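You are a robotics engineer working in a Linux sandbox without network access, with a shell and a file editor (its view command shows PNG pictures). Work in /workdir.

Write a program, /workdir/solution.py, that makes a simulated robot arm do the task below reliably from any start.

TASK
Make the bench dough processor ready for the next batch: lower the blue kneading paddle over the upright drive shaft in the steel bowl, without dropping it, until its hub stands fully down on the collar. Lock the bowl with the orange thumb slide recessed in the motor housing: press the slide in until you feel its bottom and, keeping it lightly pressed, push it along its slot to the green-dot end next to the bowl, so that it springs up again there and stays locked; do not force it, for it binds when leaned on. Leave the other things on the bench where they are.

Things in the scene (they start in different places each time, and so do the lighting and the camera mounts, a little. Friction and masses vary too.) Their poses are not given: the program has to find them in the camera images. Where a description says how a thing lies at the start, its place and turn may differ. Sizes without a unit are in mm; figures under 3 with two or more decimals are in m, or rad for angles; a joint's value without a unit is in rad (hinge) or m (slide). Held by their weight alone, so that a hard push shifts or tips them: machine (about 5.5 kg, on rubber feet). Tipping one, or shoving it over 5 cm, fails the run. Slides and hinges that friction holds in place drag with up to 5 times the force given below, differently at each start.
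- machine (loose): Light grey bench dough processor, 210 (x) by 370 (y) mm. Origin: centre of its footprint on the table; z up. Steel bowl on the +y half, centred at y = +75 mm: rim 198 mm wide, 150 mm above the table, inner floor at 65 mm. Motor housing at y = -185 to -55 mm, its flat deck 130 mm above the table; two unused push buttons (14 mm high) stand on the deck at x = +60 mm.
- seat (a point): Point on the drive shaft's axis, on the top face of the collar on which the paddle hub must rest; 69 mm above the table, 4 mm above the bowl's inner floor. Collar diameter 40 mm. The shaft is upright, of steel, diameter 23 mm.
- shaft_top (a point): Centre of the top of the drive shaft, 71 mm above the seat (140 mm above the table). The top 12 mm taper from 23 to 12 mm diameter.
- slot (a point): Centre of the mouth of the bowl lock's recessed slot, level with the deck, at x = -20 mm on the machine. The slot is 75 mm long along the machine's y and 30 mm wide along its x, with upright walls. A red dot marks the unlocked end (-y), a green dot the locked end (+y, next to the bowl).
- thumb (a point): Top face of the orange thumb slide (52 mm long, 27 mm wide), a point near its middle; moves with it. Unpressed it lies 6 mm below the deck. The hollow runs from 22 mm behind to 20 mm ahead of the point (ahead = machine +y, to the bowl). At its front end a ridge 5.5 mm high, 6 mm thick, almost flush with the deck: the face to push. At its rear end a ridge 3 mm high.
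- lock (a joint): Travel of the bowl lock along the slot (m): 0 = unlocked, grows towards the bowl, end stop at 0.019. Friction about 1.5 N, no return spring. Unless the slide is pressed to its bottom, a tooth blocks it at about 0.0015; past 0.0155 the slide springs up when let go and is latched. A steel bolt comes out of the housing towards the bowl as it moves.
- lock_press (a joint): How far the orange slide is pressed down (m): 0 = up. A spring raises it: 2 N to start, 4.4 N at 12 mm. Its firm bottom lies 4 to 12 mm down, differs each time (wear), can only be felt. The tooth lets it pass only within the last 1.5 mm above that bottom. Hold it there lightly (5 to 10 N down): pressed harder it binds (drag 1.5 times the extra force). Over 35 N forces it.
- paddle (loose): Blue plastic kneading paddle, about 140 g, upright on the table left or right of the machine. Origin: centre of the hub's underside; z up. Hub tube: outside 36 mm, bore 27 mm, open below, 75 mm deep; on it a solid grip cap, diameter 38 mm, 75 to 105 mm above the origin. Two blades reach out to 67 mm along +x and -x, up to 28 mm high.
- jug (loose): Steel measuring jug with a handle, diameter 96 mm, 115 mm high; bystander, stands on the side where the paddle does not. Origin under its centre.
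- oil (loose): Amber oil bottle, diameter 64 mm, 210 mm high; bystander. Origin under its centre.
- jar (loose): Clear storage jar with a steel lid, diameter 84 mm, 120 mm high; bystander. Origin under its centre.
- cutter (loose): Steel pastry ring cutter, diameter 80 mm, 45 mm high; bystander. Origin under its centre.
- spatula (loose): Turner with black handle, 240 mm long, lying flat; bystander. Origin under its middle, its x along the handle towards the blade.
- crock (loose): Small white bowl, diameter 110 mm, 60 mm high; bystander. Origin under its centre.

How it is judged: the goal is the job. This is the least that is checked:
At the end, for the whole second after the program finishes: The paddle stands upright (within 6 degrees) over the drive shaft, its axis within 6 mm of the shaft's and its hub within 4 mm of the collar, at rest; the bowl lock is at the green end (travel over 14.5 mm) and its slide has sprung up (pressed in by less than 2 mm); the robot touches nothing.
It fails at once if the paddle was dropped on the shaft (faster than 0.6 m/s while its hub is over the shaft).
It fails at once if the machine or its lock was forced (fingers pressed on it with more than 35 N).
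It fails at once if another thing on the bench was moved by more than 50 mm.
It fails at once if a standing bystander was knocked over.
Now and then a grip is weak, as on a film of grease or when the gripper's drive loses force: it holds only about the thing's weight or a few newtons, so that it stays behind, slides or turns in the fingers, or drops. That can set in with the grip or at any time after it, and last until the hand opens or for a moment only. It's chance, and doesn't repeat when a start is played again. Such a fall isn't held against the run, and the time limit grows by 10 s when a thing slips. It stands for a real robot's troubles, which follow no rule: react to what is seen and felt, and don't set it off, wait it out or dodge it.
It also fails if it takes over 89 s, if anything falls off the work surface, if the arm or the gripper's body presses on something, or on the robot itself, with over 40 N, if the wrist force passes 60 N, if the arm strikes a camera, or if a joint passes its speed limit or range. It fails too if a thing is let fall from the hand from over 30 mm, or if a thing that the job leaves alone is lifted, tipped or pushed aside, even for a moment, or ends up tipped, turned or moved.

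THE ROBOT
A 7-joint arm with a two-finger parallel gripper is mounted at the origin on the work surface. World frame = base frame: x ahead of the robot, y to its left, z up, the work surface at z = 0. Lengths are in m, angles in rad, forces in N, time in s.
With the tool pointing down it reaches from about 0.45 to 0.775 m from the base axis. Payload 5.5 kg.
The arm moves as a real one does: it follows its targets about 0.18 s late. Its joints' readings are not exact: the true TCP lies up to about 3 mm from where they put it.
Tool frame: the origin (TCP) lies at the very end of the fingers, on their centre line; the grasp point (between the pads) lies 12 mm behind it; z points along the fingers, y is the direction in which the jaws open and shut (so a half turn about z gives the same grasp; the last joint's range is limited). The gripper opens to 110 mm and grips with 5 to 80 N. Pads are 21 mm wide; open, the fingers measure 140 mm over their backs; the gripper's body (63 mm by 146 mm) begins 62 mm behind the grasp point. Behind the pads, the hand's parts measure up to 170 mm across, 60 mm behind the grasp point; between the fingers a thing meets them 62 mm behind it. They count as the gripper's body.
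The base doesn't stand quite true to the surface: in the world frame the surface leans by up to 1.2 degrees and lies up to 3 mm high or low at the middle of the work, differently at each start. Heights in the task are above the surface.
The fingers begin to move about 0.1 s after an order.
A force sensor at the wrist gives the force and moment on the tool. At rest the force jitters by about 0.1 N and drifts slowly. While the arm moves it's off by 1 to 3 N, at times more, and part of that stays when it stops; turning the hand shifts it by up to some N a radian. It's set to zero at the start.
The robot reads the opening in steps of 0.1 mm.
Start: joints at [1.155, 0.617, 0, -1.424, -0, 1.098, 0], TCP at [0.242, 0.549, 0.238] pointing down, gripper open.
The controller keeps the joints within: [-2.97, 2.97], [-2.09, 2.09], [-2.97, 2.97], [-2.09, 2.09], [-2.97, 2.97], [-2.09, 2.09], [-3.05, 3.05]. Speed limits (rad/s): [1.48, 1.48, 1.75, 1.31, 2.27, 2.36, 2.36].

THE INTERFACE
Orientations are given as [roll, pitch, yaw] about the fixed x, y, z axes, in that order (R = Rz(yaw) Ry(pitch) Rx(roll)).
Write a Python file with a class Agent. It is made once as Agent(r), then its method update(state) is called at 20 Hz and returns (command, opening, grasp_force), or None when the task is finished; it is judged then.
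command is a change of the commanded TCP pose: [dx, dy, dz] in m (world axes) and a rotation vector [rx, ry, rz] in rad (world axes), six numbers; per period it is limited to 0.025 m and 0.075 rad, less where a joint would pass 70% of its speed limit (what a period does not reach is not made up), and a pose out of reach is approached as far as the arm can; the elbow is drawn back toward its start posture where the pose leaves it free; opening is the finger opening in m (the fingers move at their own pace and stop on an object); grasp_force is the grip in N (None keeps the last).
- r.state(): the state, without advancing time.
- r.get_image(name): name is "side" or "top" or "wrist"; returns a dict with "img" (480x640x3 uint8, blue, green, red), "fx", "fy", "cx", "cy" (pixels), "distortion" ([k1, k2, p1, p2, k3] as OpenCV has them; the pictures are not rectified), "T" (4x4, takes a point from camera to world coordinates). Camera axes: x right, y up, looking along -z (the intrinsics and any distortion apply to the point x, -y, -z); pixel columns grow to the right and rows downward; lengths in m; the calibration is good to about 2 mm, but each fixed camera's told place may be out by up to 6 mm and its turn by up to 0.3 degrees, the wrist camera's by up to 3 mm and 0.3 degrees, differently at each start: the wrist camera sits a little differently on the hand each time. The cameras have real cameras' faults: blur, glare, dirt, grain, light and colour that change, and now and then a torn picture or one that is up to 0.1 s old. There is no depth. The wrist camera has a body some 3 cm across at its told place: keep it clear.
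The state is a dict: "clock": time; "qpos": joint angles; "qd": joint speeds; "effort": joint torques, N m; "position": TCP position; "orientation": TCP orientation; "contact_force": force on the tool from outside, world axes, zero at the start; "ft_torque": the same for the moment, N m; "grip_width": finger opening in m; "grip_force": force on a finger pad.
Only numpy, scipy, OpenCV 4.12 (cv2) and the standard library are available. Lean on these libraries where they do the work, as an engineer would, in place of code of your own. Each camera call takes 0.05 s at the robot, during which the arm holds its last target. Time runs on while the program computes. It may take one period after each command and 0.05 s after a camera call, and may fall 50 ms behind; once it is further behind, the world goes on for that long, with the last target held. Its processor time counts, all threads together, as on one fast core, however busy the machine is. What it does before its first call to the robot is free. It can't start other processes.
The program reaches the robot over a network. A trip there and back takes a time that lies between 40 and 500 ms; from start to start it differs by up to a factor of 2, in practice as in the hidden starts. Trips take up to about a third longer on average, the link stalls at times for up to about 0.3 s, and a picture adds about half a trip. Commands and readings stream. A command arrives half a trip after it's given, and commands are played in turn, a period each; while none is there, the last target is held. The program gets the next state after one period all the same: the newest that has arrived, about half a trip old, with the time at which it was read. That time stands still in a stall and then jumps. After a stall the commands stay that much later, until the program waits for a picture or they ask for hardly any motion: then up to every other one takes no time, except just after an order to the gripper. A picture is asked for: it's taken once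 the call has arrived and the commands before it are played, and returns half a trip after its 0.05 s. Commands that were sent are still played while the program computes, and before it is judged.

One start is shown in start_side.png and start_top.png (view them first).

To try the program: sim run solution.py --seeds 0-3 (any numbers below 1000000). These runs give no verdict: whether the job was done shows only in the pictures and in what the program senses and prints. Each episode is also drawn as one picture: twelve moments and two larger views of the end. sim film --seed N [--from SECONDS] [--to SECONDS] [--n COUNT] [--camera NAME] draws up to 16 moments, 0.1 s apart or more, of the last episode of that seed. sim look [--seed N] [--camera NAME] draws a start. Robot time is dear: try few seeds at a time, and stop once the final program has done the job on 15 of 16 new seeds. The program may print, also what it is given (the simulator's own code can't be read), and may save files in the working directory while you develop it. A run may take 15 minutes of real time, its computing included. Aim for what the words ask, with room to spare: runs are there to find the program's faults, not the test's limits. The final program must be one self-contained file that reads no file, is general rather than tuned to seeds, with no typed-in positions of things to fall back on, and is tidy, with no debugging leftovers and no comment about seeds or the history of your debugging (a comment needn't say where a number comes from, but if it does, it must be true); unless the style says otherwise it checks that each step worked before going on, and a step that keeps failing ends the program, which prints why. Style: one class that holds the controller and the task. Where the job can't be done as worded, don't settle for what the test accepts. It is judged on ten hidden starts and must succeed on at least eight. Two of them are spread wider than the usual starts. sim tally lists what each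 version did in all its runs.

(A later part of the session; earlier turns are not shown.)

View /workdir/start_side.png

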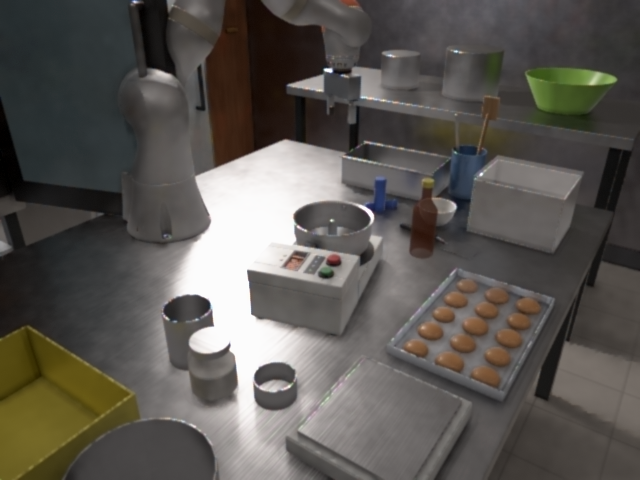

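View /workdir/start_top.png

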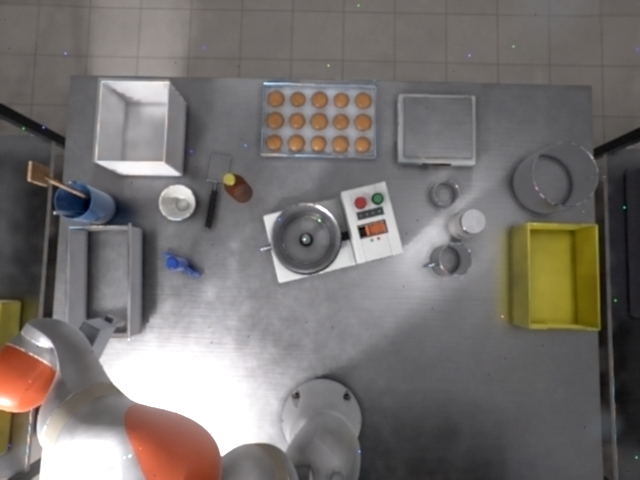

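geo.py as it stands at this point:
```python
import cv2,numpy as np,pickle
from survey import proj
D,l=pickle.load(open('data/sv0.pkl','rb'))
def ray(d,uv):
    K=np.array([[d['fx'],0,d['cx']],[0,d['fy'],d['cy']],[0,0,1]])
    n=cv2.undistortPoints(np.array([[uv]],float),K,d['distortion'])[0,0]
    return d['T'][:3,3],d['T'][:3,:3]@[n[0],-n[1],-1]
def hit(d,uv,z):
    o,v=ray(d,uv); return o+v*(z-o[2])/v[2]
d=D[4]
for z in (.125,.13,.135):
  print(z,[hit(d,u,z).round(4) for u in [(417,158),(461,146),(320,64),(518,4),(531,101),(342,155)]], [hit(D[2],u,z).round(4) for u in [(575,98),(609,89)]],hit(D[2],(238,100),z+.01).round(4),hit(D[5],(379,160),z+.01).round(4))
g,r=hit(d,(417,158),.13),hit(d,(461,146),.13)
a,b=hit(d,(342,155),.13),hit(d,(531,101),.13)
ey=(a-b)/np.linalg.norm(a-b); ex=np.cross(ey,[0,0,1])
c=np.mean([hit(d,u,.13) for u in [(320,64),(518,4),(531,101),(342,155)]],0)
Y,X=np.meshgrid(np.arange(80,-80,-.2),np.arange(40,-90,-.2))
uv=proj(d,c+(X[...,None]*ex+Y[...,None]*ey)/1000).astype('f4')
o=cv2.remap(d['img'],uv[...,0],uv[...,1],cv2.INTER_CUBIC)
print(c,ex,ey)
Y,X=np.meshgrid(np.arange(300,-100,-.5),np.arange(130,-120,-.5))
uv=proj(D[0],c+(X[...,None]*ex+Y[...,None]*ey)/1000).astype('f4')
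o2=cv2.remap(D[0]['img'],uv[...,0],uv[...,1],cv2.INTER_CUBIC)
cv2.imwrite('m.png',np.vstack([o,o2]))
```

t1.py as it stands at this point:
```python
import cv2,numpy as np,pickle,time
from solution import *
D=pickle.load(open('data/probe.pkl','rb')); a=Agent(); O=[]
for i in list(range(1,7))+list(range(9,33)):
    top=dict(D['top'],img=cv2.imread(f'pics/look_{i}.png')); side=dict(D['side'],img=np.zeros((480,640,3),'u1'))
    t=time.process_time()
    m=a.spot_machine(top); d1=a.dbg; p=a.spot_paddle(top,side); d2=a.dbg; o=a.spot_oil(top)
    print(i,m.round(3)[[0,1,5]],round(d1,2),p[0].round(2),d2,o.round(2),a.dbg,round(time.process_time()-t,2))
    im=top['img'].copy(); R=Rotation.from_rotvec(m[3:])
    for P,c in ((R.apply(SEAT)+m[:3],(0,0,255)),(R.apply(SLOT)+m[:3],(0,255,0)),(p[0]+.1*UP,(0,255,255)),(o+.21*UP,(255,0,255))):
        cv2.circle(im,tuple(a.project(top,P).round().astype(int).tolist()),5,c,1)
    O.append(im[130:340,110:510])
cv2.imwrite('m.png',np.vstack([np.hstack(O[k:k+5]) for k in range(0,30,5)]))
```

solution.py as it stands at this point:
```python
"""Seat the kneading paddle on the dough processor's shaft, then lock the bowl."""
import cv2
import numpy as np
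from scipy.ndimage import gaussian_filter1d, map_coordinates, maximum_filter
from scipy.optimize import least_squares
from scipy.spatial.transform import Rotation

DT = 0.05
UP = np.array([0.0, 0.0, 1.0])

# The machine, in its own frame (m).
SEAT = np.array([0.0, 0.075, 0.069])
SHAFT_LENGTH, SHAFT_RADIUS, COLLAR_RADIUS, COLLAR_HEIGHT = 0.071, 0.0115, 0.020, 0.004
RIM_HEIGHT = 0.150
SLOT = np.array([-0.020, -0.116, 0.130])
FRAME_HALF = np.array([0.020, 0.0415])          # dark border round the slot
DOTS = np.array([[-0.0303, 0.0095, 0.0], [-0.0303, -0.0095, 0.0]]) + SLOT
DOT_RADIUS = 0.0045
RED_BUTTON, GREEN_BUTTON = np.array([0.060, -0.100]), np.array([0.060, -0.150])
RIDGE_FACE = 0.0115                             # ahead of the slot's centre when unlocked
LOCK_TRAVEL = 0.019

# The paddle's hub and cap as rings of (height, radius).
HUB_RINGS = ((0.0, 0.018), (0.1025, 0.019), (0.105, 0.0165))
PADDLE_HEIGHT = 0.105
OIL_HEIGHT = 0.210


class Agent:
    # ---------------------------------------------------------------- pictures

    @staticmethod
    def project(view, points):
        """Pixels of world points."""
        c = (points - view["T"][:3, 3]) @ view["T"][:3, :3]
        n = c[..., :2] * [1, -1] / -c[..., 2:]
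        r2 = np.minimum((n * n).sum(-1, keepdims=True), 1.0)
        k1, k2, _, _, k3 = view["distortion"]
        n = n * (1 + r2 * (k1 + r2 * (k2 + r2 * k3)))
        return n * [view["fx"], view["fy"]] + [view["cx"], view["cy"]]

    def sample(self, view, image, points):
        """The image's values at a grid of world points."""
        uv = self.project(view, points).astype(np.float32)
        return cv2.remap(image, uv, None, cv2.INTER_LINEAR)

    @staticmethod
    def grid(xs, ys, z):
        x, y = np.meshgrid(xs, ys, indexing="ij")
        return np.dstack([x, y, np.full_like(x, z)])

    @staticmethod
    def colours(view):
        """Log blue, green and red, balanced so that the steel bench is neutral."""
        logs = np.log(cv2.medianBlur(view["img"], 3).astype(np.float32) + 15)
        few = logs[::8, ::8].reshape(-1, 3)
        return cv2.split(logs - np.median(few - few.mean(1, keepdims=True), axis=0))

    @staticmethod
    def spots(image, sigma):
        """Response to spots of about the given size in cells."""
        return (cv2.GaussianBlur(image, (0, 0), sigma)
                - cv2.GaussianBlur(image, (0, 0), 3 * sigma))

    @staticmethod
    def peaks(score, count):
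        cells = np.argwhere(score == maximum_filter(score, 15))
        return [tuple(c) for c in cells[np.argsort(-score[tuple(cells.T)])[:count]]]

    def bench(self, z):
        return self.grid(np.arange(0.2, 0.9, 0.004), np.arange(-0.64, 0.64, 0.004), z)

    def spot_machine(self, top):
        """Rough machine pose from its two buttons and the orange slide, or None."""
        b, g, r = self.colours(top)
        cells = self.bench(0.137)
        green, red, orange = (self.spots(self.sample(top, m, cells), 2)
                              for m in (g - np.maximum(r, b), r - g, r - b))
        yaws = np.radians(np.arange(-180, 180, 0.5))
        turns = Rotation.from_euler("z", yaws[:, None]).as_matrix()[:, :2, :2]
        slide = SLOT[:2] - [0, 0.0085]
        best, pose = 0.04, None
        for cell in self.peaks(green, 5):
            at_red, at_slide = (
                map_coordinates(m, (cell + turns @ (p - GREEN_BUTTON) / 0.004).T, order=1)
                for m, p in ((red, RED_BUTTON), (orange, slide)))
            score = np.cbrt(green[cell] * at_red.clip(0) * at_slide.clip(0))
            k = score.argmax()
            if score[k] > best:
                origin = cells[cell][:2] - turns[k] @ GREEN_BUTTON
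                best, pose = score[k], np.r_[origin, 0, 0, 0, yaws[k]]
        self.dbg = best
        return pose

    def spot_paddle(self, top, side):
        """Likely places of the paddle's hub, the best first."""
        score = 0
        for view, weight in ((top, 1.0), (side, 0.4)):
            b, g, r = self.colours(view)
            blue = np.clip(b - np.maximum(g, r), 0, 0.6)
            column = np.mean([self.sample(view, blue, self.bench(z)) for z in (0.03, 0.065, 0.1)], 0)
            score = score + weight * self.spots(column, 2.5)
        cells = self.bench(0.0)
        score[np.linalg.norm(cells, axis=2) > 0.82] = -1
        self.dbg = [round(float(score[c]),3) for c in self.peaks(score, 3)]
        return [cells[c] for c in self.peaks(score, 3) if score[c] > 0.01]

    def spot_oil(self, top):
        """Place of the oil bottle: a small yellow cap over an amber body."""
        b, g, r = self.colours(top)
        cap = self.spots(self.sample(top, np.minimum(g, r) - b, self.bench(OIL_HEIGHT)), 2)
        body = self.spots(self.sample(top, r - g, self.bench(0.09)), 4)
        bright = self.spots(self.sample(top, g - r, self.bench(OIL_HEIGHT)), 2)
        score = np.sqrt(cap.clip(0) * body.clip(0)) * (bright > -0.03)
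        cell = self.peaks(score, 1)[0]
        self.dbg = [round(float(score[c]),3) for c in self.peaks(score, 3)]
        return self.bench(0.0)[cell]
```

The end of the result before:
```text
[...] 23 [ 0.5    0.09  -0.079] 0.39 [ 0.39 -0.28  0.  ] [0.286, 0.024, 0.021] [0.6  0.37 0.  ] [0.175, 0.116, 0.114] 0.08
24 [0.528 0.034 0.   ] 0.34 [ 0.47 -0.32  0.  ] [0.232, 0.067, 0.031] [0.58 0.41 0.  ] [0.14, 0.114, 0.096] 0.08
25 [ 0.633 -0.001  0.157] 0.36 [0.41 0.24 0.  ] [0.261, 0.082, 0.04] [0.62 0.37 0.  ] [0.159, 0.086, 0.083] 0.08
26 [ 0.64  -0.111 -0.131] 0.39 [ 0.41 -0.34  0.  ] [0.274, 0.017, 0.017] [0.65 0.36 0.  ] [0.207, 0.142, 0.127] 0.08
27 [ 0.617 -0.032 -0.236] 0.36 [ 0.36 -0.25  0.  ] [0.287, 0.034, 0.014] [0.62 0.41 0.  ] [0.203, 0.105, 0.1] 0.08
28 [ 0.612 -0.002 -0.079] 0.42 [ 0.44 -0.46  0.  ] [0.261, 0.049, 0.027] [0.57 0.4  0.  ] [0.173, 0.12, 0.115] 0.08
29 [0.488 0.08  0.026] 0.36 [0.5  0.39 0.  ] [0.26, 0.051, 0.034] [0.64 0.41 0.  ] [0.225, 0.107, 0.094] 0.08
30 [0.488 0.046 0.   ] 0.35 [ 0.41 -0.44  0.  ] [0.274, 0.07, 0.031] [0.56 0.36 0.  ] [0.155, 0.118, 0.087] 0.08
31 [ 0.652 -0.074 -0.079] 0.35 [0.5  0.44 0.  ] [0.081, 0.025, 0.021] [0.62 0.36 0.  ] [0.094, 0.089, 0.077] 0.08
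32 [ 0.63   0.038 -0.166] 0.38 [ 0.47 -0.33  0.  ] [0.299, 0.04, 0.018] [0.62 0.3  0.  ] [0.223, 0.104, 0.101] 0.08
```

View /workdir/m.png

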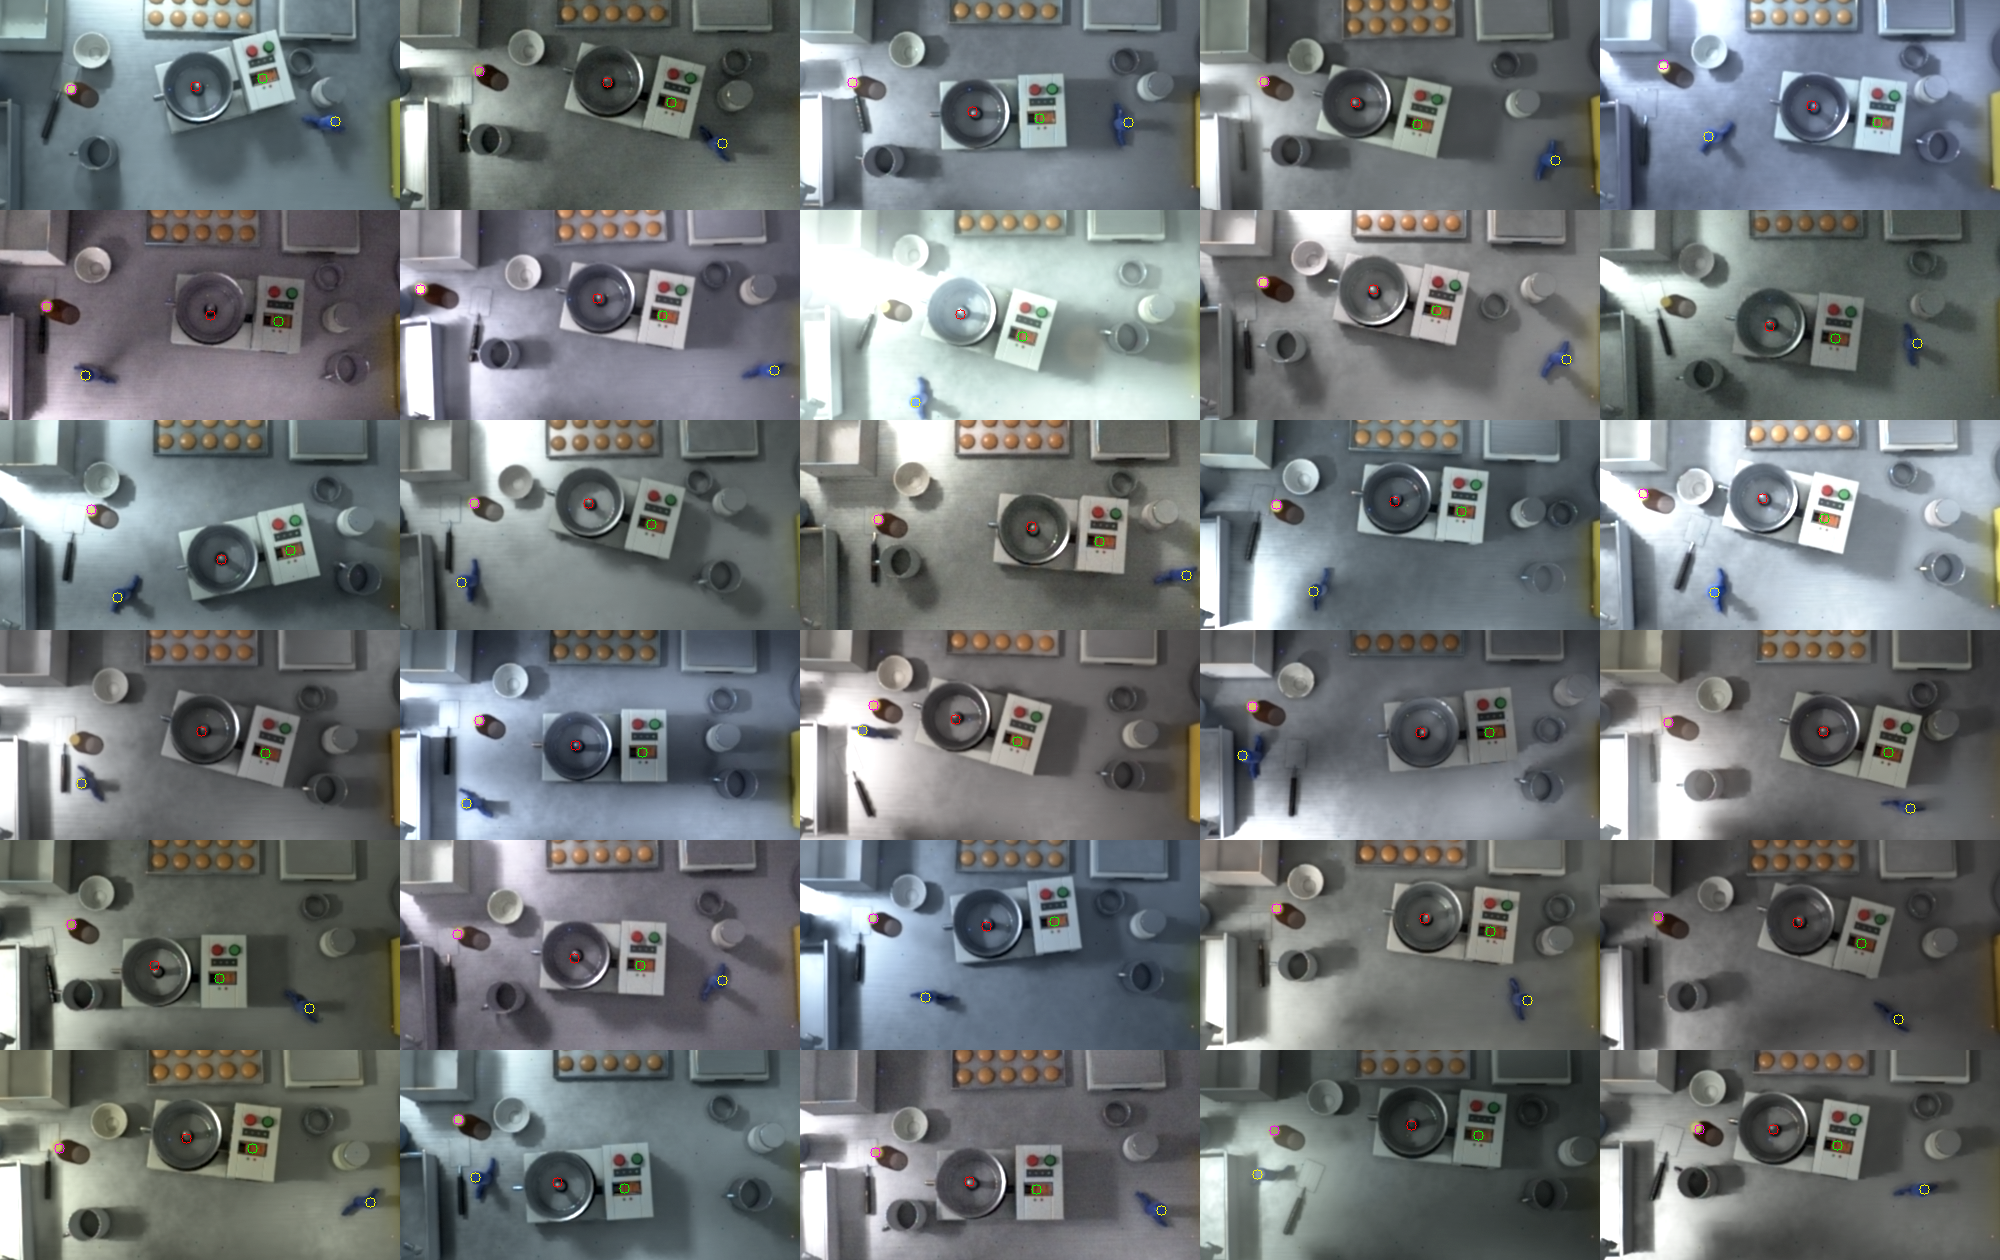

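```bash
cd /workdir; python3 - <<'E'
s=open('solution.py').read()
i=s.index('    def spot_oil')
s=s[:i]+'''    def spot_oil(self, top, side):
        """Place of the oil bottle: an amber column under a yellow cap in both pictures."""
        score = 1.0
        for view in (top, side):
            b, g, r = self.colours(view)
            amber = np.clip(r - g, 0, 0.4)
            body = np.mean([self.sample(view, amber, self.bench(z)) for z in (0.04, 0.08, 0.12)], 0)
            cap = self.sample(view, np.clip(g - b, 0, 0.4), self.bench(OIL_HEIGHT - 0.005))
            score = score * (self.spots(body, 4).clip(0) + 0.01) * (self.spots(cap, 2.5).clip(0) + 0.02)
        self.dbg = [round(float(score[c])**.25,3) for c in self.peaks(score, 3)]
        return self.bench(0.0)[self.peaks(score, 1)[0]]

    # ---------------------------------------------------------------- outline fitting

    @staticmethod
    def place(pose, points):
        """World coordinates of a body's points; a pose is [position, rotation vector]."""
        return points @ cv2.Rodrigues(pose[3:6])[0].T + pose[:3]

    @staticmethod
    def rings(centre, profile):
        """Points on a body of revolution, given as (height, radius) pairs."""
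        a = np.linspace(0, 2 * np.pi, 40, endpoint=False)
        return centre + np.vstack([np.c_[r * np.cos(a), r * np.sin(a), 0 * a + z] for z, r in profile])

    @staticmethod
    def remounted(view, mount):
        """The wrist view with its camera's told pose corrected."""
        shift = np.eye(4)
        shift[:3, :3], shift[:3, 3] = cv2.Rodrigues(mount[3:])[0], mount[:3]
        return dict(view, T=view["T"] @ shift)

    def outline(self, view, pose, shape):
        """Body points along a convex shape's silhouette, and its outward normals in the picture."""
        uv = self.project(view, self.place(pose, shape))
        hull = cv2.convexHull(uv.astype(np.float32), returnPoints=False).ravel()
        points, normals = [], []
        for i, j in zip(hull, np.roll(hull, -1)):
            d = uv[j] - uv[i]
            length = np.hypot(*d)
            count = max(1, int(length / 4))
            points.append(shape[i] + np.outer((np.arange(count) + 0.5) / count, shape[j] - shape[i]))
            normals.append(np.tile([d[1] / length, -d[0] / length], (count, 1)))
        return np.vstack(points), np.vstack(normals)

    @staticmethod
    def find_edges(image, uv, normals, reach, least):
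        """Where the image falls most steeply along each normal, and whether it does so clearly."""
        steps = np.arange(-reach - 1, reach + 1.1, 0.5)
        lines = uv[:, None] + steps[:, None] * normals[:, None]
        values = cv2.remap(image, lines.astype(np.float32), None, cv2.INTER_LINEAR,
                           borderMode=cv2.BORDER_REPLICATE)
        fall = -2 * gaussian_filter1d(values, 2.0, axis=1, order=1, mode="nearest")
        k = fall[:, 1:-1].argmax(1) + 1
        before, peak, after = (fall[np.arange(len(k)), k + i] for i in (-1, 0, 1))
        offset = steps[k] + 0.25 * (after - before) / np.maximum(2 * peak - before - after, 1e-6)
        inside = np.all((uv > 3) & (uv < [636, HAND_ROW]), axis=1)
        return uv + offset[:, None] * normals, inside & (peak > least) & (peak >= np.maximum(before, after))

    def fit(self, views, shapes, state, prior, reaches, least):
        """Fit a body's outlines to the views' "edges" images.

        state is [body pose, camera mount]; prior(state) gives residuals in standard deviations.
        Returns the state and, by view and shape, the share of the outline that was found.
        """
        for reach in reaches:
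            matches = []
            for view in views:
                camera = self.remounted(view, state[6:])
                for shape in shapes:
                    points, normals = self.outline(camera, state, shape)
                    uv = self.project(camera, self.place(state, points))
                    found, good = self.find_edges(view["edges"], uv, normals, reach, least)
                    matches.append((view, points[good], normals[good], found[good], len(good)))

            def misses(x):
                return [((self.project(self.remounted(v, x[6:]), self.place(x, p)) - f) * n).sum(1)
                        for v, p, n, f, _ in matches]

            for _ in range(2):
                weights = 1 / np.sqrt(1 + (np.concatenate(misses(state)) / (0.25 * reach)) ** 2)
                state = least_squares(lambda x: np.r_[weights * np.concatenate(misses(x)), prior(x)],
                                      state, method="lm", x_scale=0.01, max_nfev=27).x
        shares = [np.sum(np.abs(e) < 1.2) / m[-1] for e, m in zip(misses(state), matches)]
        return state, np.reshape(shares, (len(views), len(shapes)))

    def slot_shift(self, view, pose):
        """How far the slot's dark patch lies from where the pose puts it, and how well it matches."""
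        cells = self.grid(np.arange(-80, 66) * 1e-3, np.arange(-90, 91) * 1e-3, 0.0)
        patch = self.sample(view, view["img"][..., 0], self.place(pose, cells + SLOT))
        window = cells[35:-35, 35:-35]
        dark = np.all(np.abs(window[..., :2]) < FRAME_HALF, axis=2)
        for dot in DOTS - SLOT:
            dark |= np.linalg.norm(window - dot, axis=2) < DOT_RADIUS
        match = cv2.matchTemplate(patch, (~dark).astype(np.uint8) * 255, cv2.TM_CCOEFF_NORMED)
        _, quality, _, (col, row) = cv2.minMaxLoc(match)
        return Rotation.from_rotvec(pose[3:]).apply([row - 35, col - 35, 0]) * 1e-3, quality

    def fit_machine(self, views, pose, mount, mount_spread):
        """Machine pose and camera mount from the slot's border, the dots and the collar, or None."""
        corners = SLOT + np.c_[FRAME_HALF * [[1, 1], [1, -1], [-1, -1], [-1, 1]], np.zeros(4)]
        deck = [corners] + [self.rings(dot, [(0, DOT_RADIUS)]) for dot in DOTS]
        collar = self.rings(SEAT, [(-COLLAR_HEIGHT, COLLAR_RADIUS), (0, COLLAR_RADIUS)])
        shifts = []
        for view in views:
            gray = cv2.cvtColor(view["img"], cv2.COLOR_BGR2GRAY).astype(np.float32)
            view["edges"] = -np.sqrt(gray)
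            shift, quality = self.slot_shift(self.remounted(view, mount), pose)
            if quality < 0.5:
                return None
            shifts.append(shift)
        state = np.r_[pose[:3] + np.mean(shifts, 0), pose[3:], mount]

        def prior(x):
            return np.r_[x[2] / 0.005, x[3:5] / 0.003, (x[6:] - mount) / mount_spread]

        state, _ = self.fit(views, deck[:1], state, prior, (12, 6), 0.3)
        state, shares = self.fit(views, deck + [collar], state, prior, (6, 3, 2), 0.12)
        self.dbg = quality, shares.round(2)
        if shares[:, 0].min() < 0.6 or shares[:, -1].max() < 0.3:
            return None
        return state[:6], state[6:]

    def blueness(self, view):
        b, g, r = cv2.split(np.log(view["img"].astype(np.float32) + 15))
        blue = cv2.GaussianBlur(b - (g + r) / 2, (0, 0), 0.8)
        return blue - np.median(blue[::8, ::8])

    def fit_hub(self, view, pose, prior, reaches):
        """Paddle pose from the silhouette of its hub, and the share of it that was found."""
        state, shares = self.fit([view], [self.rings(0, HUB_RINGS)], np.r_[pose, np.zeros(6)],
                                 lambda x: np.r_[prior(x[:6]), x[6:] / 1e-5], reaches, 0.04)
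        return state[:6], shares[0, 0]
'''
s=s.replace("OIL_HEIGHT = 0.210\n","OIL_HEIGHT = 0.210\n\nHAND_ROW = 446                                  # the gripper's body hides the wrist picture below\n")
s=s.replace("(cell + turns @ (p - GREEN_BUTTON) / 0.004).T, order=1)","(cell + turns @ (p - GREEN_BUTTON) / 0.004).T)")
open('solution.py','w').write(s)
E
sed -i "s/img=np.zeros((480,640,3),'u1'))/img=cv2.imread(f'pics\/look_{i+32 if i<7 else i+30}.png'))/; s/spot_oil(top)/spot_oil(top,side)/" t1.py; python3 t1.py
cat > t2.py <<'E'
import cv2,numpy as np,pickle,time
from solution import *
np.set_printoptions(precision=4,suppress=True,linewidth=150)
D,l=pickle.load(open('data/sv0.pkl','rb')); a=Agent()
m=a.spot_machine(D[0]); print(m)
for ids in ([2,6],[3,6],[4,6],[2,3,4,6]):
    t=time.process_time()
    r=a.fit_machine([D[i] for i in ids],m,np.zeros(6),np.r_[[.002]*3,[.003]*3]); print(r,a.dbg,time.process_time()-t)
    if r: print(a.place(r[0],SEAT),a.place(r[0],SLOT)); mount=r[1]; v=a.remounted(D[4],mount); print('tip',a.project(v,D[4]['st']['position']+[.0105,0,0]))
for i in (7,8):
    v=a.remounted(D[i],mount); v['edges']=a.blueness(v); t=time.process_time()
    print(a.fit_hub(v,np.r_[.528,-.365,0,0,0,0],lambda x:np.r_[x[2]/.006,x[3:]/.01],(12,6,3,2)),time.process_time()-t)
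E
python3 t2.py
```

```text
1 [ 0.639 -0.025  0.201] 0.35 [ 0.52 -0.36  0.  ] [0.362, 0.063, 0.057] [0.59 0.38 0.  ] [0.199, 0.076, 0.058] 0.11
2 [ 0.615 -0.061 -0.201] 0.4 [ 0.46 -0.32  0.  ] [0.349, 0.048, 0.039] [0.64 0.34 0.  ] [0.181, 0.066, 0.064] 0.11
3 [0.545 0.037 0.017] 0.34 [ 0.52 -0.34  0.  ] [0.219, 0.077, 0.026] [0.6  0.42 0.  ] [0.124, 0.063, 0.054] 0.11
4 [ 0.555  0.092 -0.227] 0.34 [ 0.41 -0.43  0.  ] [0.282, 0.045, 0.039] [0.61 0.39 0.  ] [0.096, 0.055, 0.054] 0.11
5 [ 0.555 -0.075 -0.148] 0.33 [0.47 0.29 0.  ] [0.273, 0.044, 0.039] [0.65 0.39 0.  ] [0.141, 0.057, 0.051] 0.11
6 [ 0.573 -0.072 -0.035] 0.4 [0.39 0.36 0.  ] [0.279, 0.038, 0.031] [0.56 0.44 0.  ] [0.163, 0.06, 0.053] 0.11
9 [ 0.606 -0.033 -0.192] 0.35 [ 0.41 -0.47  0.  ] [0.267, 0.062, 0.059] [0.62 0.51 0.  ] [0.074, 0.054, 0.052] 0.1
10 [ 0.554  0.077 -0.271] 0.24 [0.31 0.27 0.  ] [0.218, 0.074, 0.03] [0.54 0.37 0.  ] [0.052, 0.051, 0.05] 0.1
11 [ 0.619  0.039 -0.201] 0.36 [ 0.45 -0.44  0.  ] [0.347, 0.044, 0.033] [0.64 0.4  0.  ] [0.17, 0.062, 0.058] 0.1
12 [ 0.525  0.045 -0.061] 0.34 [ 0.48 -0.31  0.  ] [0.295, 0.068, 0.065] [0.58 0.38 0.  ] [0.098, 0.063, 0.063] 0.1
13 [ 0.487 -0.104  0.236] 0.37 [0.36 0.26 0.  ] [0.295, 0.064, 0.034] [0.59 0.32 0.  ] [0.089, 0.076, 0.051] 0.1
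14 [ 0.614 -0.004 -0.244] 0.37 [0.4  0.42 0.  ] [0.35, 0.058, 0.046] [0.61 0.36 0.  ] [0.143, 0.06, 0.055] 0.1
15 [ 0.557 -0.135 -0.14 ] 0.36 [ 0.43 -0.51  0.  ] [0.275, 0.042, 0.038] [0.57 0.36 0.  ] [0.08, 0.068, 0.06] 0.11
16 [ 0.635 -0.025 -0.096] 0.39 [0.37 0.28 0.  ] [0.272, 0.062, 0.052] [0.6  0.37 0.  ] [0.145, 0.073, 0.07] 0.1
17 [ 0.624  0.071 -0.209] 0.34 [0.36 0.27 0.  ] [0.325, 0.058, 0.047] [0.62 0.45 0.  ] [0.113, 0.056, 0.051] 0.11
18 [ 0.568 -0.043 -0.279] 0.35 [0.42 0.37 0.  ] [0.24, 0.045, 0.028] [0.54 0.36 0.  ] [0.08, 0.075, 0.073] 0.1
19 [0.535 0.029 0.009] 0.35 [0.36 0.41 0.  ] [0.294, 0.098, 0.058] [0.6  0.36 0.  ] [0.154, 0.077, 0.076] 0.11
20 [ 0.595  0.092 -0.253] 0.35 [0.57 0.43 0.  ] [0.172, 0.037, 0.021] [0.62 0.35 0.  ] [0.081, 0.06, 0.06] 0.11
21 [ 0.587 -0.102  0.061] 0.4 [0.5  0.48 0.  ] [0.262, 0.039, 0.029] [0.62 0.42 0.  ] [0.159, 0.062, 0.059] 0.1
22 [ 0.559 -0.109 -0.201] 0.41 [ 0.36 -0.28  0.  ] [0.284, 0.057, 0.03] [0.59 0.39 0.  ] [0.128, 0.064, 0.052] 0.1
23 [ 0.497  0.089 -0.061] 0.4 [ 0.38 -0.28  0.  ] [0.346, 0.062, 0.024] [0.61 0.38 0.  ] [0.123, 0.062, 0.055] 0.11
24 [0.525 0.033 0.017] 0.34 [ 0.46 -0.33  0.  ] [0.211, 0.067, 0.062] [0.57 0.4  0.  ] [0.07, 0.058, 0.057] 0.1
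25 [ 0.634 -0.001  0.148] 0.36 [0.41 0.24 0.  ] [0.284, 0.082, 0.053] [0.63 0.38 0.  ] [0.151, 0.066, 0.05] 0.11
26 [ 0.64  -0.111 -0.131] 0.39 [ 0.41 -0.34  0.  ] [0.304, 0.047, 0.02] [0.63 0.35 0.  ] [0.074, 0.054, 0.05] 0.11
27 [ 0.617 -0.032 -0.236] 0.36 [ 0.35 -0.26  0.  ] [0.31, 0.054, 0.049] [0.62 0.4  0.  ] [0.078, 0.06, 0.057] 0.11
28 [ 0.612 -0.002 -0.079] 0.42 [ 0.44 -0.45  0.  ] [0.269, 0.05, 0.027] [ 0.58 -0.11  0.  ] [0.07, 0.065, 0.06] 0.11
29 [0.486 0.079 0.044] 0.36 [0.5  0.39 0.  ] [0.323, 0.051, 0.046] [0.65 0.41 0.  ] [0.163, 0.079, 0.056] 0.11
30 [0.487 0.045 0.009] 0.35 [ 0.42 -0.43  0.  ] [0.312, 0.07, 0.049] [0.57 0.36 0.  ] [0.113, 0.067, 0.054] 0.11
31 [ 0.655 -0.073 -0.096] 0.35 [0.52 0.45 0.  ] [0.146, 0.062, 0.025] [0.62 0.37 0.  ] [0.113, 0.058, 0.052] 0.11
32 [ 0.632  0.038 -0.183] 0.38 [ 0.47 -0.33  0.  ] [0.326, 0.043, 0.039] [0.61 0.31 0.  ] [0.07, 0.057, 0.057] 0.11
[ 0.6341 -0.0315  0.      0.      0.      0.2705]
None 0.35426107 0.01003688199999997
(array([ 0.6385, -0.038 ,  0.0002, -0.0003,  0.0029,  0.2753]), array([ 0.0018,  0.0011,  0.0003,  0.0034, -0.003 , -0.0006])) (0.7320758104324341, array([[1.  , 1.  , 1.  , 0.67],
       [0.73, 1.  , 1.  , 0.81]])) 0.16731765900000006
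[0.6183 0.0342 0.0693] [ 0.6512 -0.155   0.1303]
tip [290.8451 296.3047]
(array([ 0.6385, -0.0381,  0.0003, -0.0005,  0.0031,  0.2753]), array([ 0.0018,  0.001 ,  0.0003,  0.0032, -0.0028, -0.0005])) (0.7320758104324341, array([[1.  , 1.  , 1.  , 0.71],
       [0.73, 1.  , 1.  , 0.81]])) 0.16207251199999995
[0.6183 0.0342 0.0693] [ 0.6511 -0.155   0.1303]
tip [290.8348 296.1561]
None (0.7320758104324341, array([[1.  , 1.  , 1.  , 0.71],
       [0.73, 1.  , 1.  , 0.81]])) 0.005442152000000089
(array([ 0.5243, -0.3576, -0.0094,  0.0048,  0.0095, -0.    ]), np.float64(0.5869565217391305)) 0.03834159500000012
(array([ 0.5251, -0.3585, -0.0045, -0.0014,  0.0012,  0.0001]), np.float64(0.4375)) 0.0352151730000001
```

```bash
cd /workdir; cat >> t2.py <<'E'
O=[]
for i in (7,8):
    v=a.remounted(D[i],mount); v['edges']=a.blueness(v)
    p,s=a.fit_hub(v,np.r_[.525,-.358,0,0,0,0],lambda x:np.r_[x[2]/.006,x[3:]/.01],(12,6,3,2))
    pts,n=a.outline(v,p,a.rings(0,HUB_RINGS)); uv=a.project(v,a.place(p,pts)); f,g=a.find_edges(v['edges'],uv,n,2,.04)
    c=(uv.mean(0)-80).astype(int)
    for im in (v['img'],cv2.cvtColor((v['edges']*200+30).clip(0,255).astype('u1'),8)):
      im=cv2.resize(im[c[1]:c[1]+160,c[0]:c[0]+160],None,fx=5,fy=5)
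      for u,w,k in zip(uv,f,g):
        cv2.circle(im,tuple(((u-c)*5+2).astype(int).tolist()),2,(0,0,255),-1)
        if k: cv2.circle(im,tuple(((w-c)*5+2).astype(int).tolist()),2,(0,255,0),-1)
      O.append(im)
    print(p,s)
cv2.imwrite('m.png',np.vstack([np.hstack(O[:2]),np.hstack(O[2:])]))
E
python3 t2.py | tail -2
```

View /workdir/m.png

```text
[ 0.5232 -0.3571 -0.0112  0.0093  0.0158 -0.0001] 0.6222222222222222
[ 0.5251 -0.3585 -0.0045 -0.0015  0.0012  0.0001] 0.4375
```

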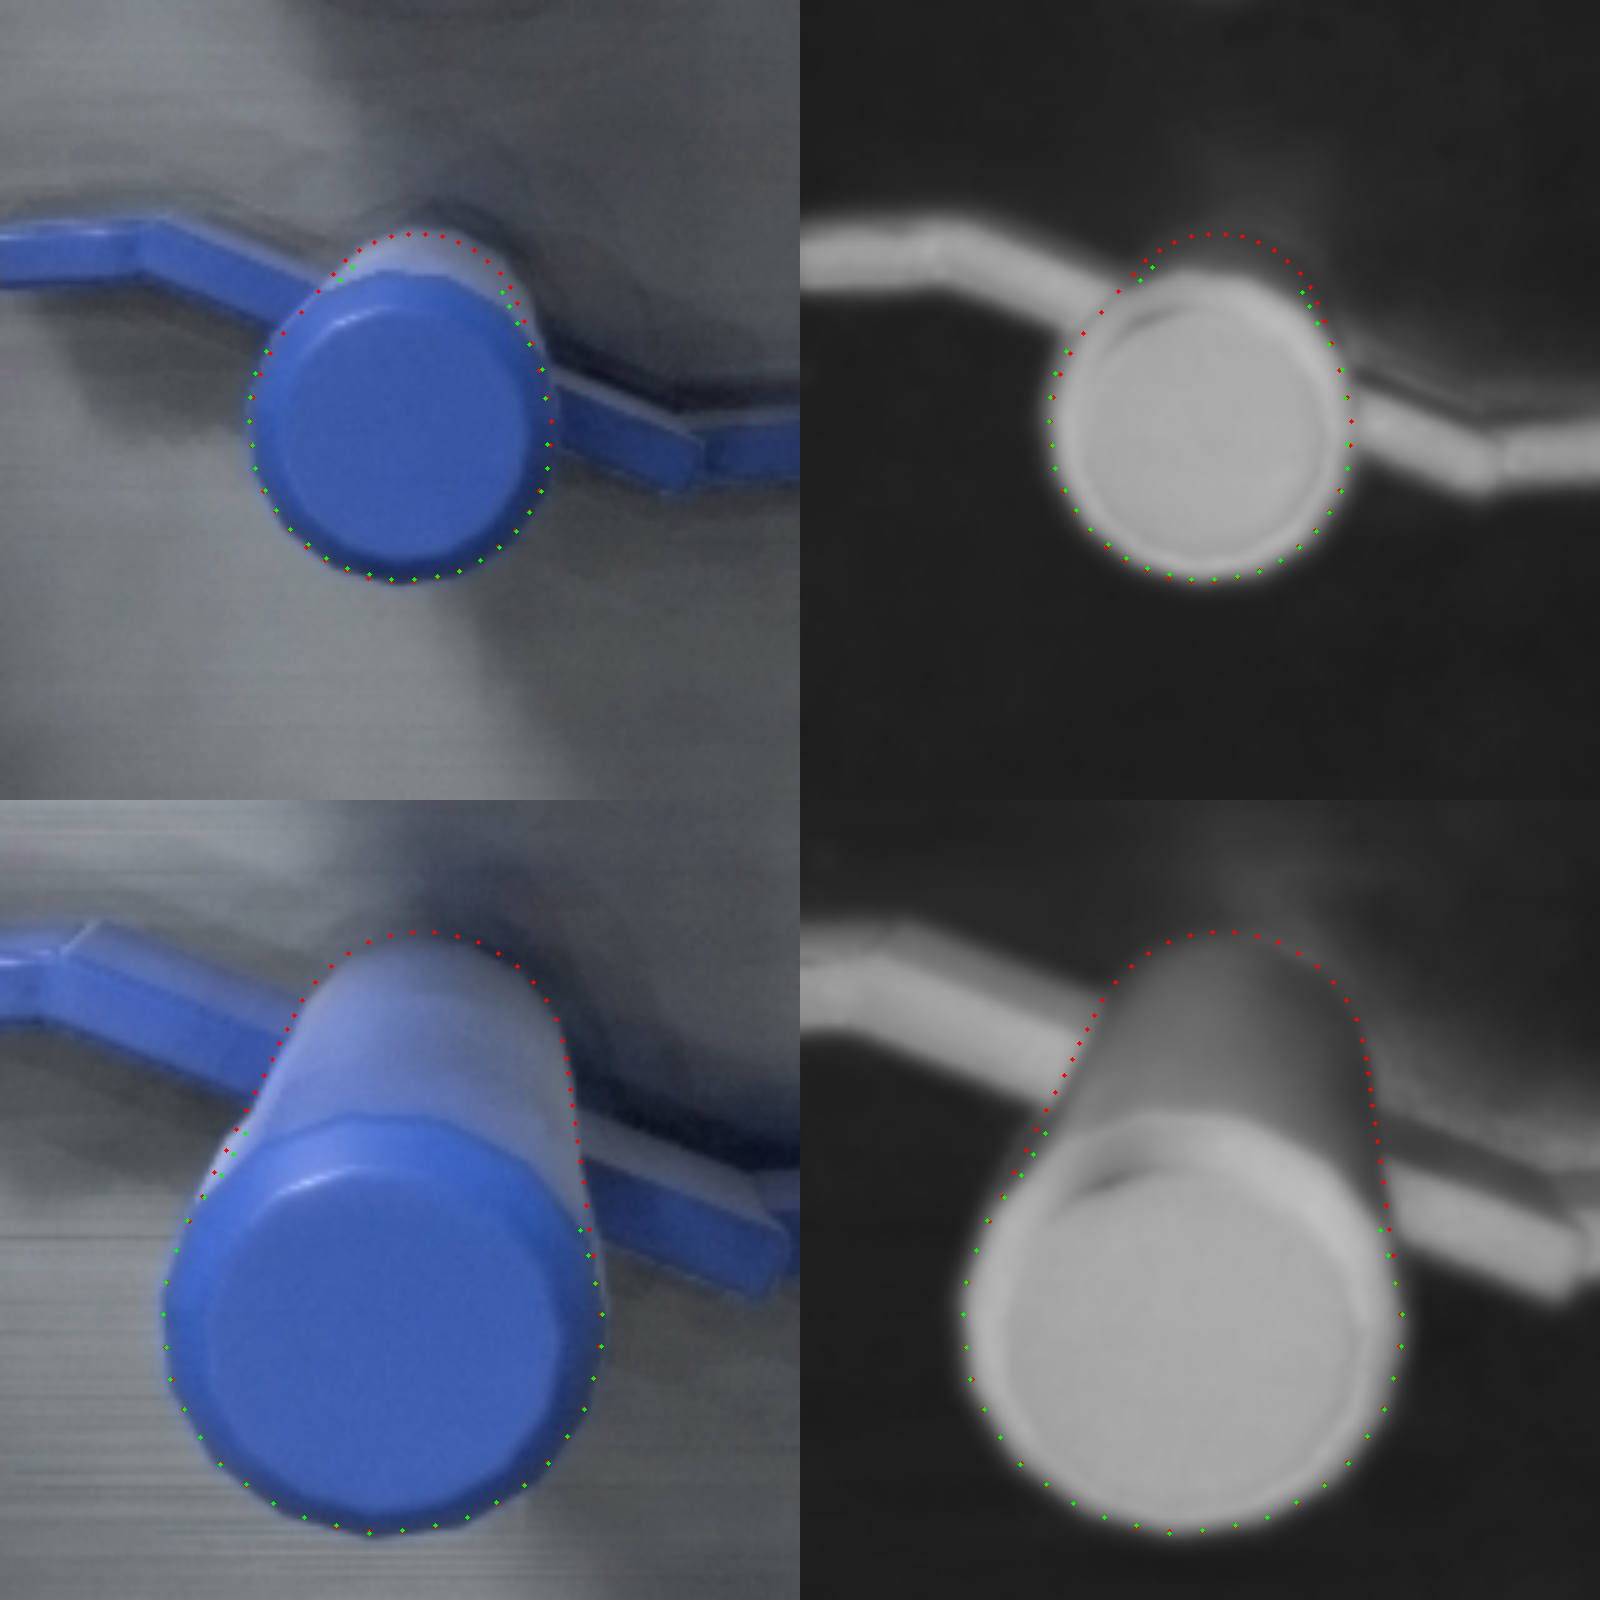

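```bash
cd /workdir; cat > t3.py <<'E'
exec(open('t2.py').read().split('for i in (7,8)')[0])
V=[]
for i in (7,8):
    v=a.remounted(D[i],mount); v['edges']=a.blueness(v); V.append(v)
for vs in (V[:1],V[1:],V):
  for r in (.019,.0186):
    s,sh=a.fit(vs,[a.rings(0,[(.1,r)])],np.r_[.525,-.358,np.zeros(10)],lambda x:np.r_[x[2]/.02,x[3:]/1e-5],(12,6,3,2),.04); print(r,s[:3],sh.ravel())
E
python3 t3.py | tail -6
python3 - <<'E'
s=open('solution.py').read()
s=s.replace('''class Agent:
''','''class Agent:
    def __init__(self, robot):
        self.robot = robot
        self.state = robot.state()
        self.position = np.array(self.state["position"])        # commanded TCP
        self.rotation = Rotation.from_euler("xyz", self.state["orientation"])
        self.opening, self.grip = 0.11, GRIP_FORCE
        self.mount = np.zeros(6)
        self.steps = self.task()

    def update(self, state):
        self.state = state
        try:
            command = next(self.steps)
        except StopIteration:
            return None
        except RuntimeError as reason:
            print(f"Stopped: {reason}")
            return None
        return command, self.opening, self.grip

    # ---------------------------------------------------------------- motion

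    @staticmethod
    def hand(yaw):
        """Tool pointing down, with the wrist camera on the side that yaw points to."""
        return Rotation.from_euler("xyz", [np.pi, 0, np.pi + yaw])

    def step(self, shift=np.zeros(3), turn=np.zeros(3)):
        self.position = self.position + shift
        self.rotation = Rotation.from_rotvec(turn) * self.rotation
        yield np.r_[shift, turn]

    def hold(self, seconds):
        for _ in range(round(seconds / DT)):
            yield from self.step()

    def move(self, position, rotation=None, speed=0.3):
        shift = position - self.position
        turn = np.zeros(3) if rotation is None else (rotation * self.rotation.inv()).as_rotvec()
        seconds = 1.57 * max(np.linalg.norm(shift) / speed, np.linalg.norm(turn) / 1.3, .2)
        for share in np.diff(-np.cos(np.linspace(0, np.pi, int(seconds / DT) + 2)) / 2):
            yield from self.step(share * shift, share * turn)

    def settle(self):
        for _ in range(30):
            if np.linalg.norm(self.state["position"] - self.position) < 2e-4 and np.abs(self.state["qd"]).max() < .01:
                return
            yield from self.step()

    def look(self):
        yield from self.hold(0.4)
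        return self.remounted(self.robot.get_image("wrist"), self.mount)

    def task(self):
        top, side = self.robot.get_image("top"), self.robot.get_image("side")
        pose = self.spot_machine(top)
        spot = self.spot_paddle(top, side)[0]
        self.spot_oil(top, side); print('oil', self.dbg)
        yield from self.move(np.r_[self.position[:2], 0.28])
        views = []
        for turn, at in ((np.pi / 2, [0, -0.07, 0.28]), (0, [-0.04, -0.05, 0.28])):
            yield from self.move(self.place(pose, np.array(at)), self.hand(pose[5] + turn), .4)
            views.append((yield from self.look()))
        pose, self.mount = self.fit_machine(views, pose, np.zeros(6), np.repeat([0.002, 0.003], 3))
        print(pose, self.mount, self.dbg)
        yaw = pose[5]
        yield from self.move(spot + [-.05, 0, .25], self.hand(0), .4)
        view = yield from self.look()
        view["edges"] = self.blueness(view)
        s, sh = self.fit([view], [self.rings(0, [(.1, .019)])], np.r_[spot, np.zeros(9)], lambda x: np.r_[x[2] / .01, x[3:] / 1e-5], (25, 12, 6, 3, 2), .04)
        print(spot, s[:3], sh)
        self.opening = .06
        yield from self.move(s[:3] + [0, 0, .15])
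        yield from self.look()
        yield from self.move(s[:3] + [0, 0, .077], speed=.15)
        yield from self.hold(.2)
        self.opening = 0.0
        yield from self.hold(1)
        yield from self.look()
        yield from self.move(s[:3] + [0, 0, .27])
        yield from self.look()
        seat = self.place(pose, SEAT)
        yield from self.move(seat + [0, 0, .2], self.hand(yaw))
        yield from self.move(seat + [0, 0, .077 + .085])
        yield from self.look()
        yield from self.settle()
        f0 = self.state["contact_force"]
        while self.state["contact_force"][2] - f0[2] < 3 and self.position[2] > seat[2] + .065:
            yield from self.step(-UP * DT * (.02 if self.position[2] > seat[2] + .087 else .004))
        yield from self.hold(1)
        self.opening = .06
        yield from self.hold(.8)
        yield from self.move(seat + [0, 0, .16])
        yield from self.move(self.place(pose, np.array([-0.04, -0.05, 0.28])))
        self.opening = 0
        yield from self.look()
        yield from self.move(self.place(pose, SLOT + [0, -.008, .08]))
        yield from self.look()
        yield from self.move(self.place(pose, SLOT + [0, -.008, .0]), speed=.1)
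        yield from self.hold(1)
        f0 = self.state["contact_force"]
        while self.state["contact_force"][2] - f0[2] < 6 and self.position[2] > .1:
            yield from self.step(-UP * DT * .003)
        yield from self.hold(1.5)
        while self.state["contact_force"][2] - f0[2] > 8:
            yield from self.step(UP * DT * .0005)
        yield from self.hold(1)
        ey = Rotation.from_rotvec(pose[3:]).apply([0, 1, 0])
        for _ in range(125):
            if (self.state["contact_force"] - f0) @ ey < -11: break
            yield from self.step(ey * DT * .004)
        yield from self.hold(1)
        yield from self.move(self.position - ey * .001 + UP * .025, speed=.03)
        yield from self.move(self.place(pose, SLOT + [-.03, 0, .08]))
        yield from self.look()

''',1).replace("UP = np.array([0.0, 0.0, 1.0])\n","UP = np.array([0.0, 0.0, 1.0])\nGRIP_FORCE = 25.0\n")
open('solution.py','w').write(s)
E
cat > devtail.py <<'E'

import pickle as _pk, time as _tm, os as _os, traceback as _tb
np.set_printoptions(precision=4,suppress=True,linewidth=170)
_Base=Agent
class _R:
    def __init__(s,r): s.r=r; s.D=[]
    def state(s): return s.r.state()
    def get_image(s,n):
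        d=s.r.get_image(n); s.D.append(dict(d,cam=n,st=s.r.state())); return d
class Agent(_Base):
    def __init__(s,r):
        s._r=_R(r); s._log=[]; super().__init__(s._r)
    def update(s,st):
        try: c=super().update(st)
        except Exception: print(_tb.format_exc()); c=None
        s._log.append((st,s.position.copy(),s.opening))
        if c is None or (st['clock']>86 and not hasattr(s,'_sv')):
            s._sv=1
            n='data/r%d_%d.pkl'%(_tm.time()%1e5,int(s._r.D[0]['T'][0,3]*1e7)%10000); print('saved',n)
            _pk.dump((s._r.D,s._log),open(n,'wb'))
        return c
E
cat > go.sh <<'E'
cat solution.py devtail.py > dev.py; sim run dev.py --seeds $1
E
sh go.sh 3
```

```text
0.019 [ 0.5262 -0.3583 -0.0035] [0.875]
0.0186 [ 0.5271 -0.3586  0.0027] [0.875]
0.019 [ 0.5261 -0.3585 -0.0002] [0.9]
0.0186 [ 0.5275 -0.3587  0.0039] [0.9]
0.019 [ 0.5265 -0.3585  0.0005] [0.85  0.925]
0.0186 [ 0.5273 -0.3587  0.0035] [0.875 0.9  ]
seed 3: ran (58.84 s, 0.3 s of it while the program computed)
  peaks (forces smoothed over 0.04 s; joint_speed as a share of its limit): {'wrist_N': 47.97, 'joint_speed': 0.53}
  printed:
    oil [0.137, 0.087, 0.075]
    [ 0.5188  0.0364 -0.0007  0.0042 -0.0034  0.0468] [-0.0002  0.0007  0.0004 -0.0022 -0.0028 -0.0009] (0.9344995617866516, array([[1.  , 1.  , 1.  , 0.  ],
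           [1.  , 1.  , 1.  , 0.67]]))
    [ 0.496 -0.34   0.   ] [ 0.4918 -0.3338 -0.0107] [[1.]]
    saved data/r17696_9363.pkl
seed 3 drawn, picture: /workdir/pics/film_4_3.png
1 run
```

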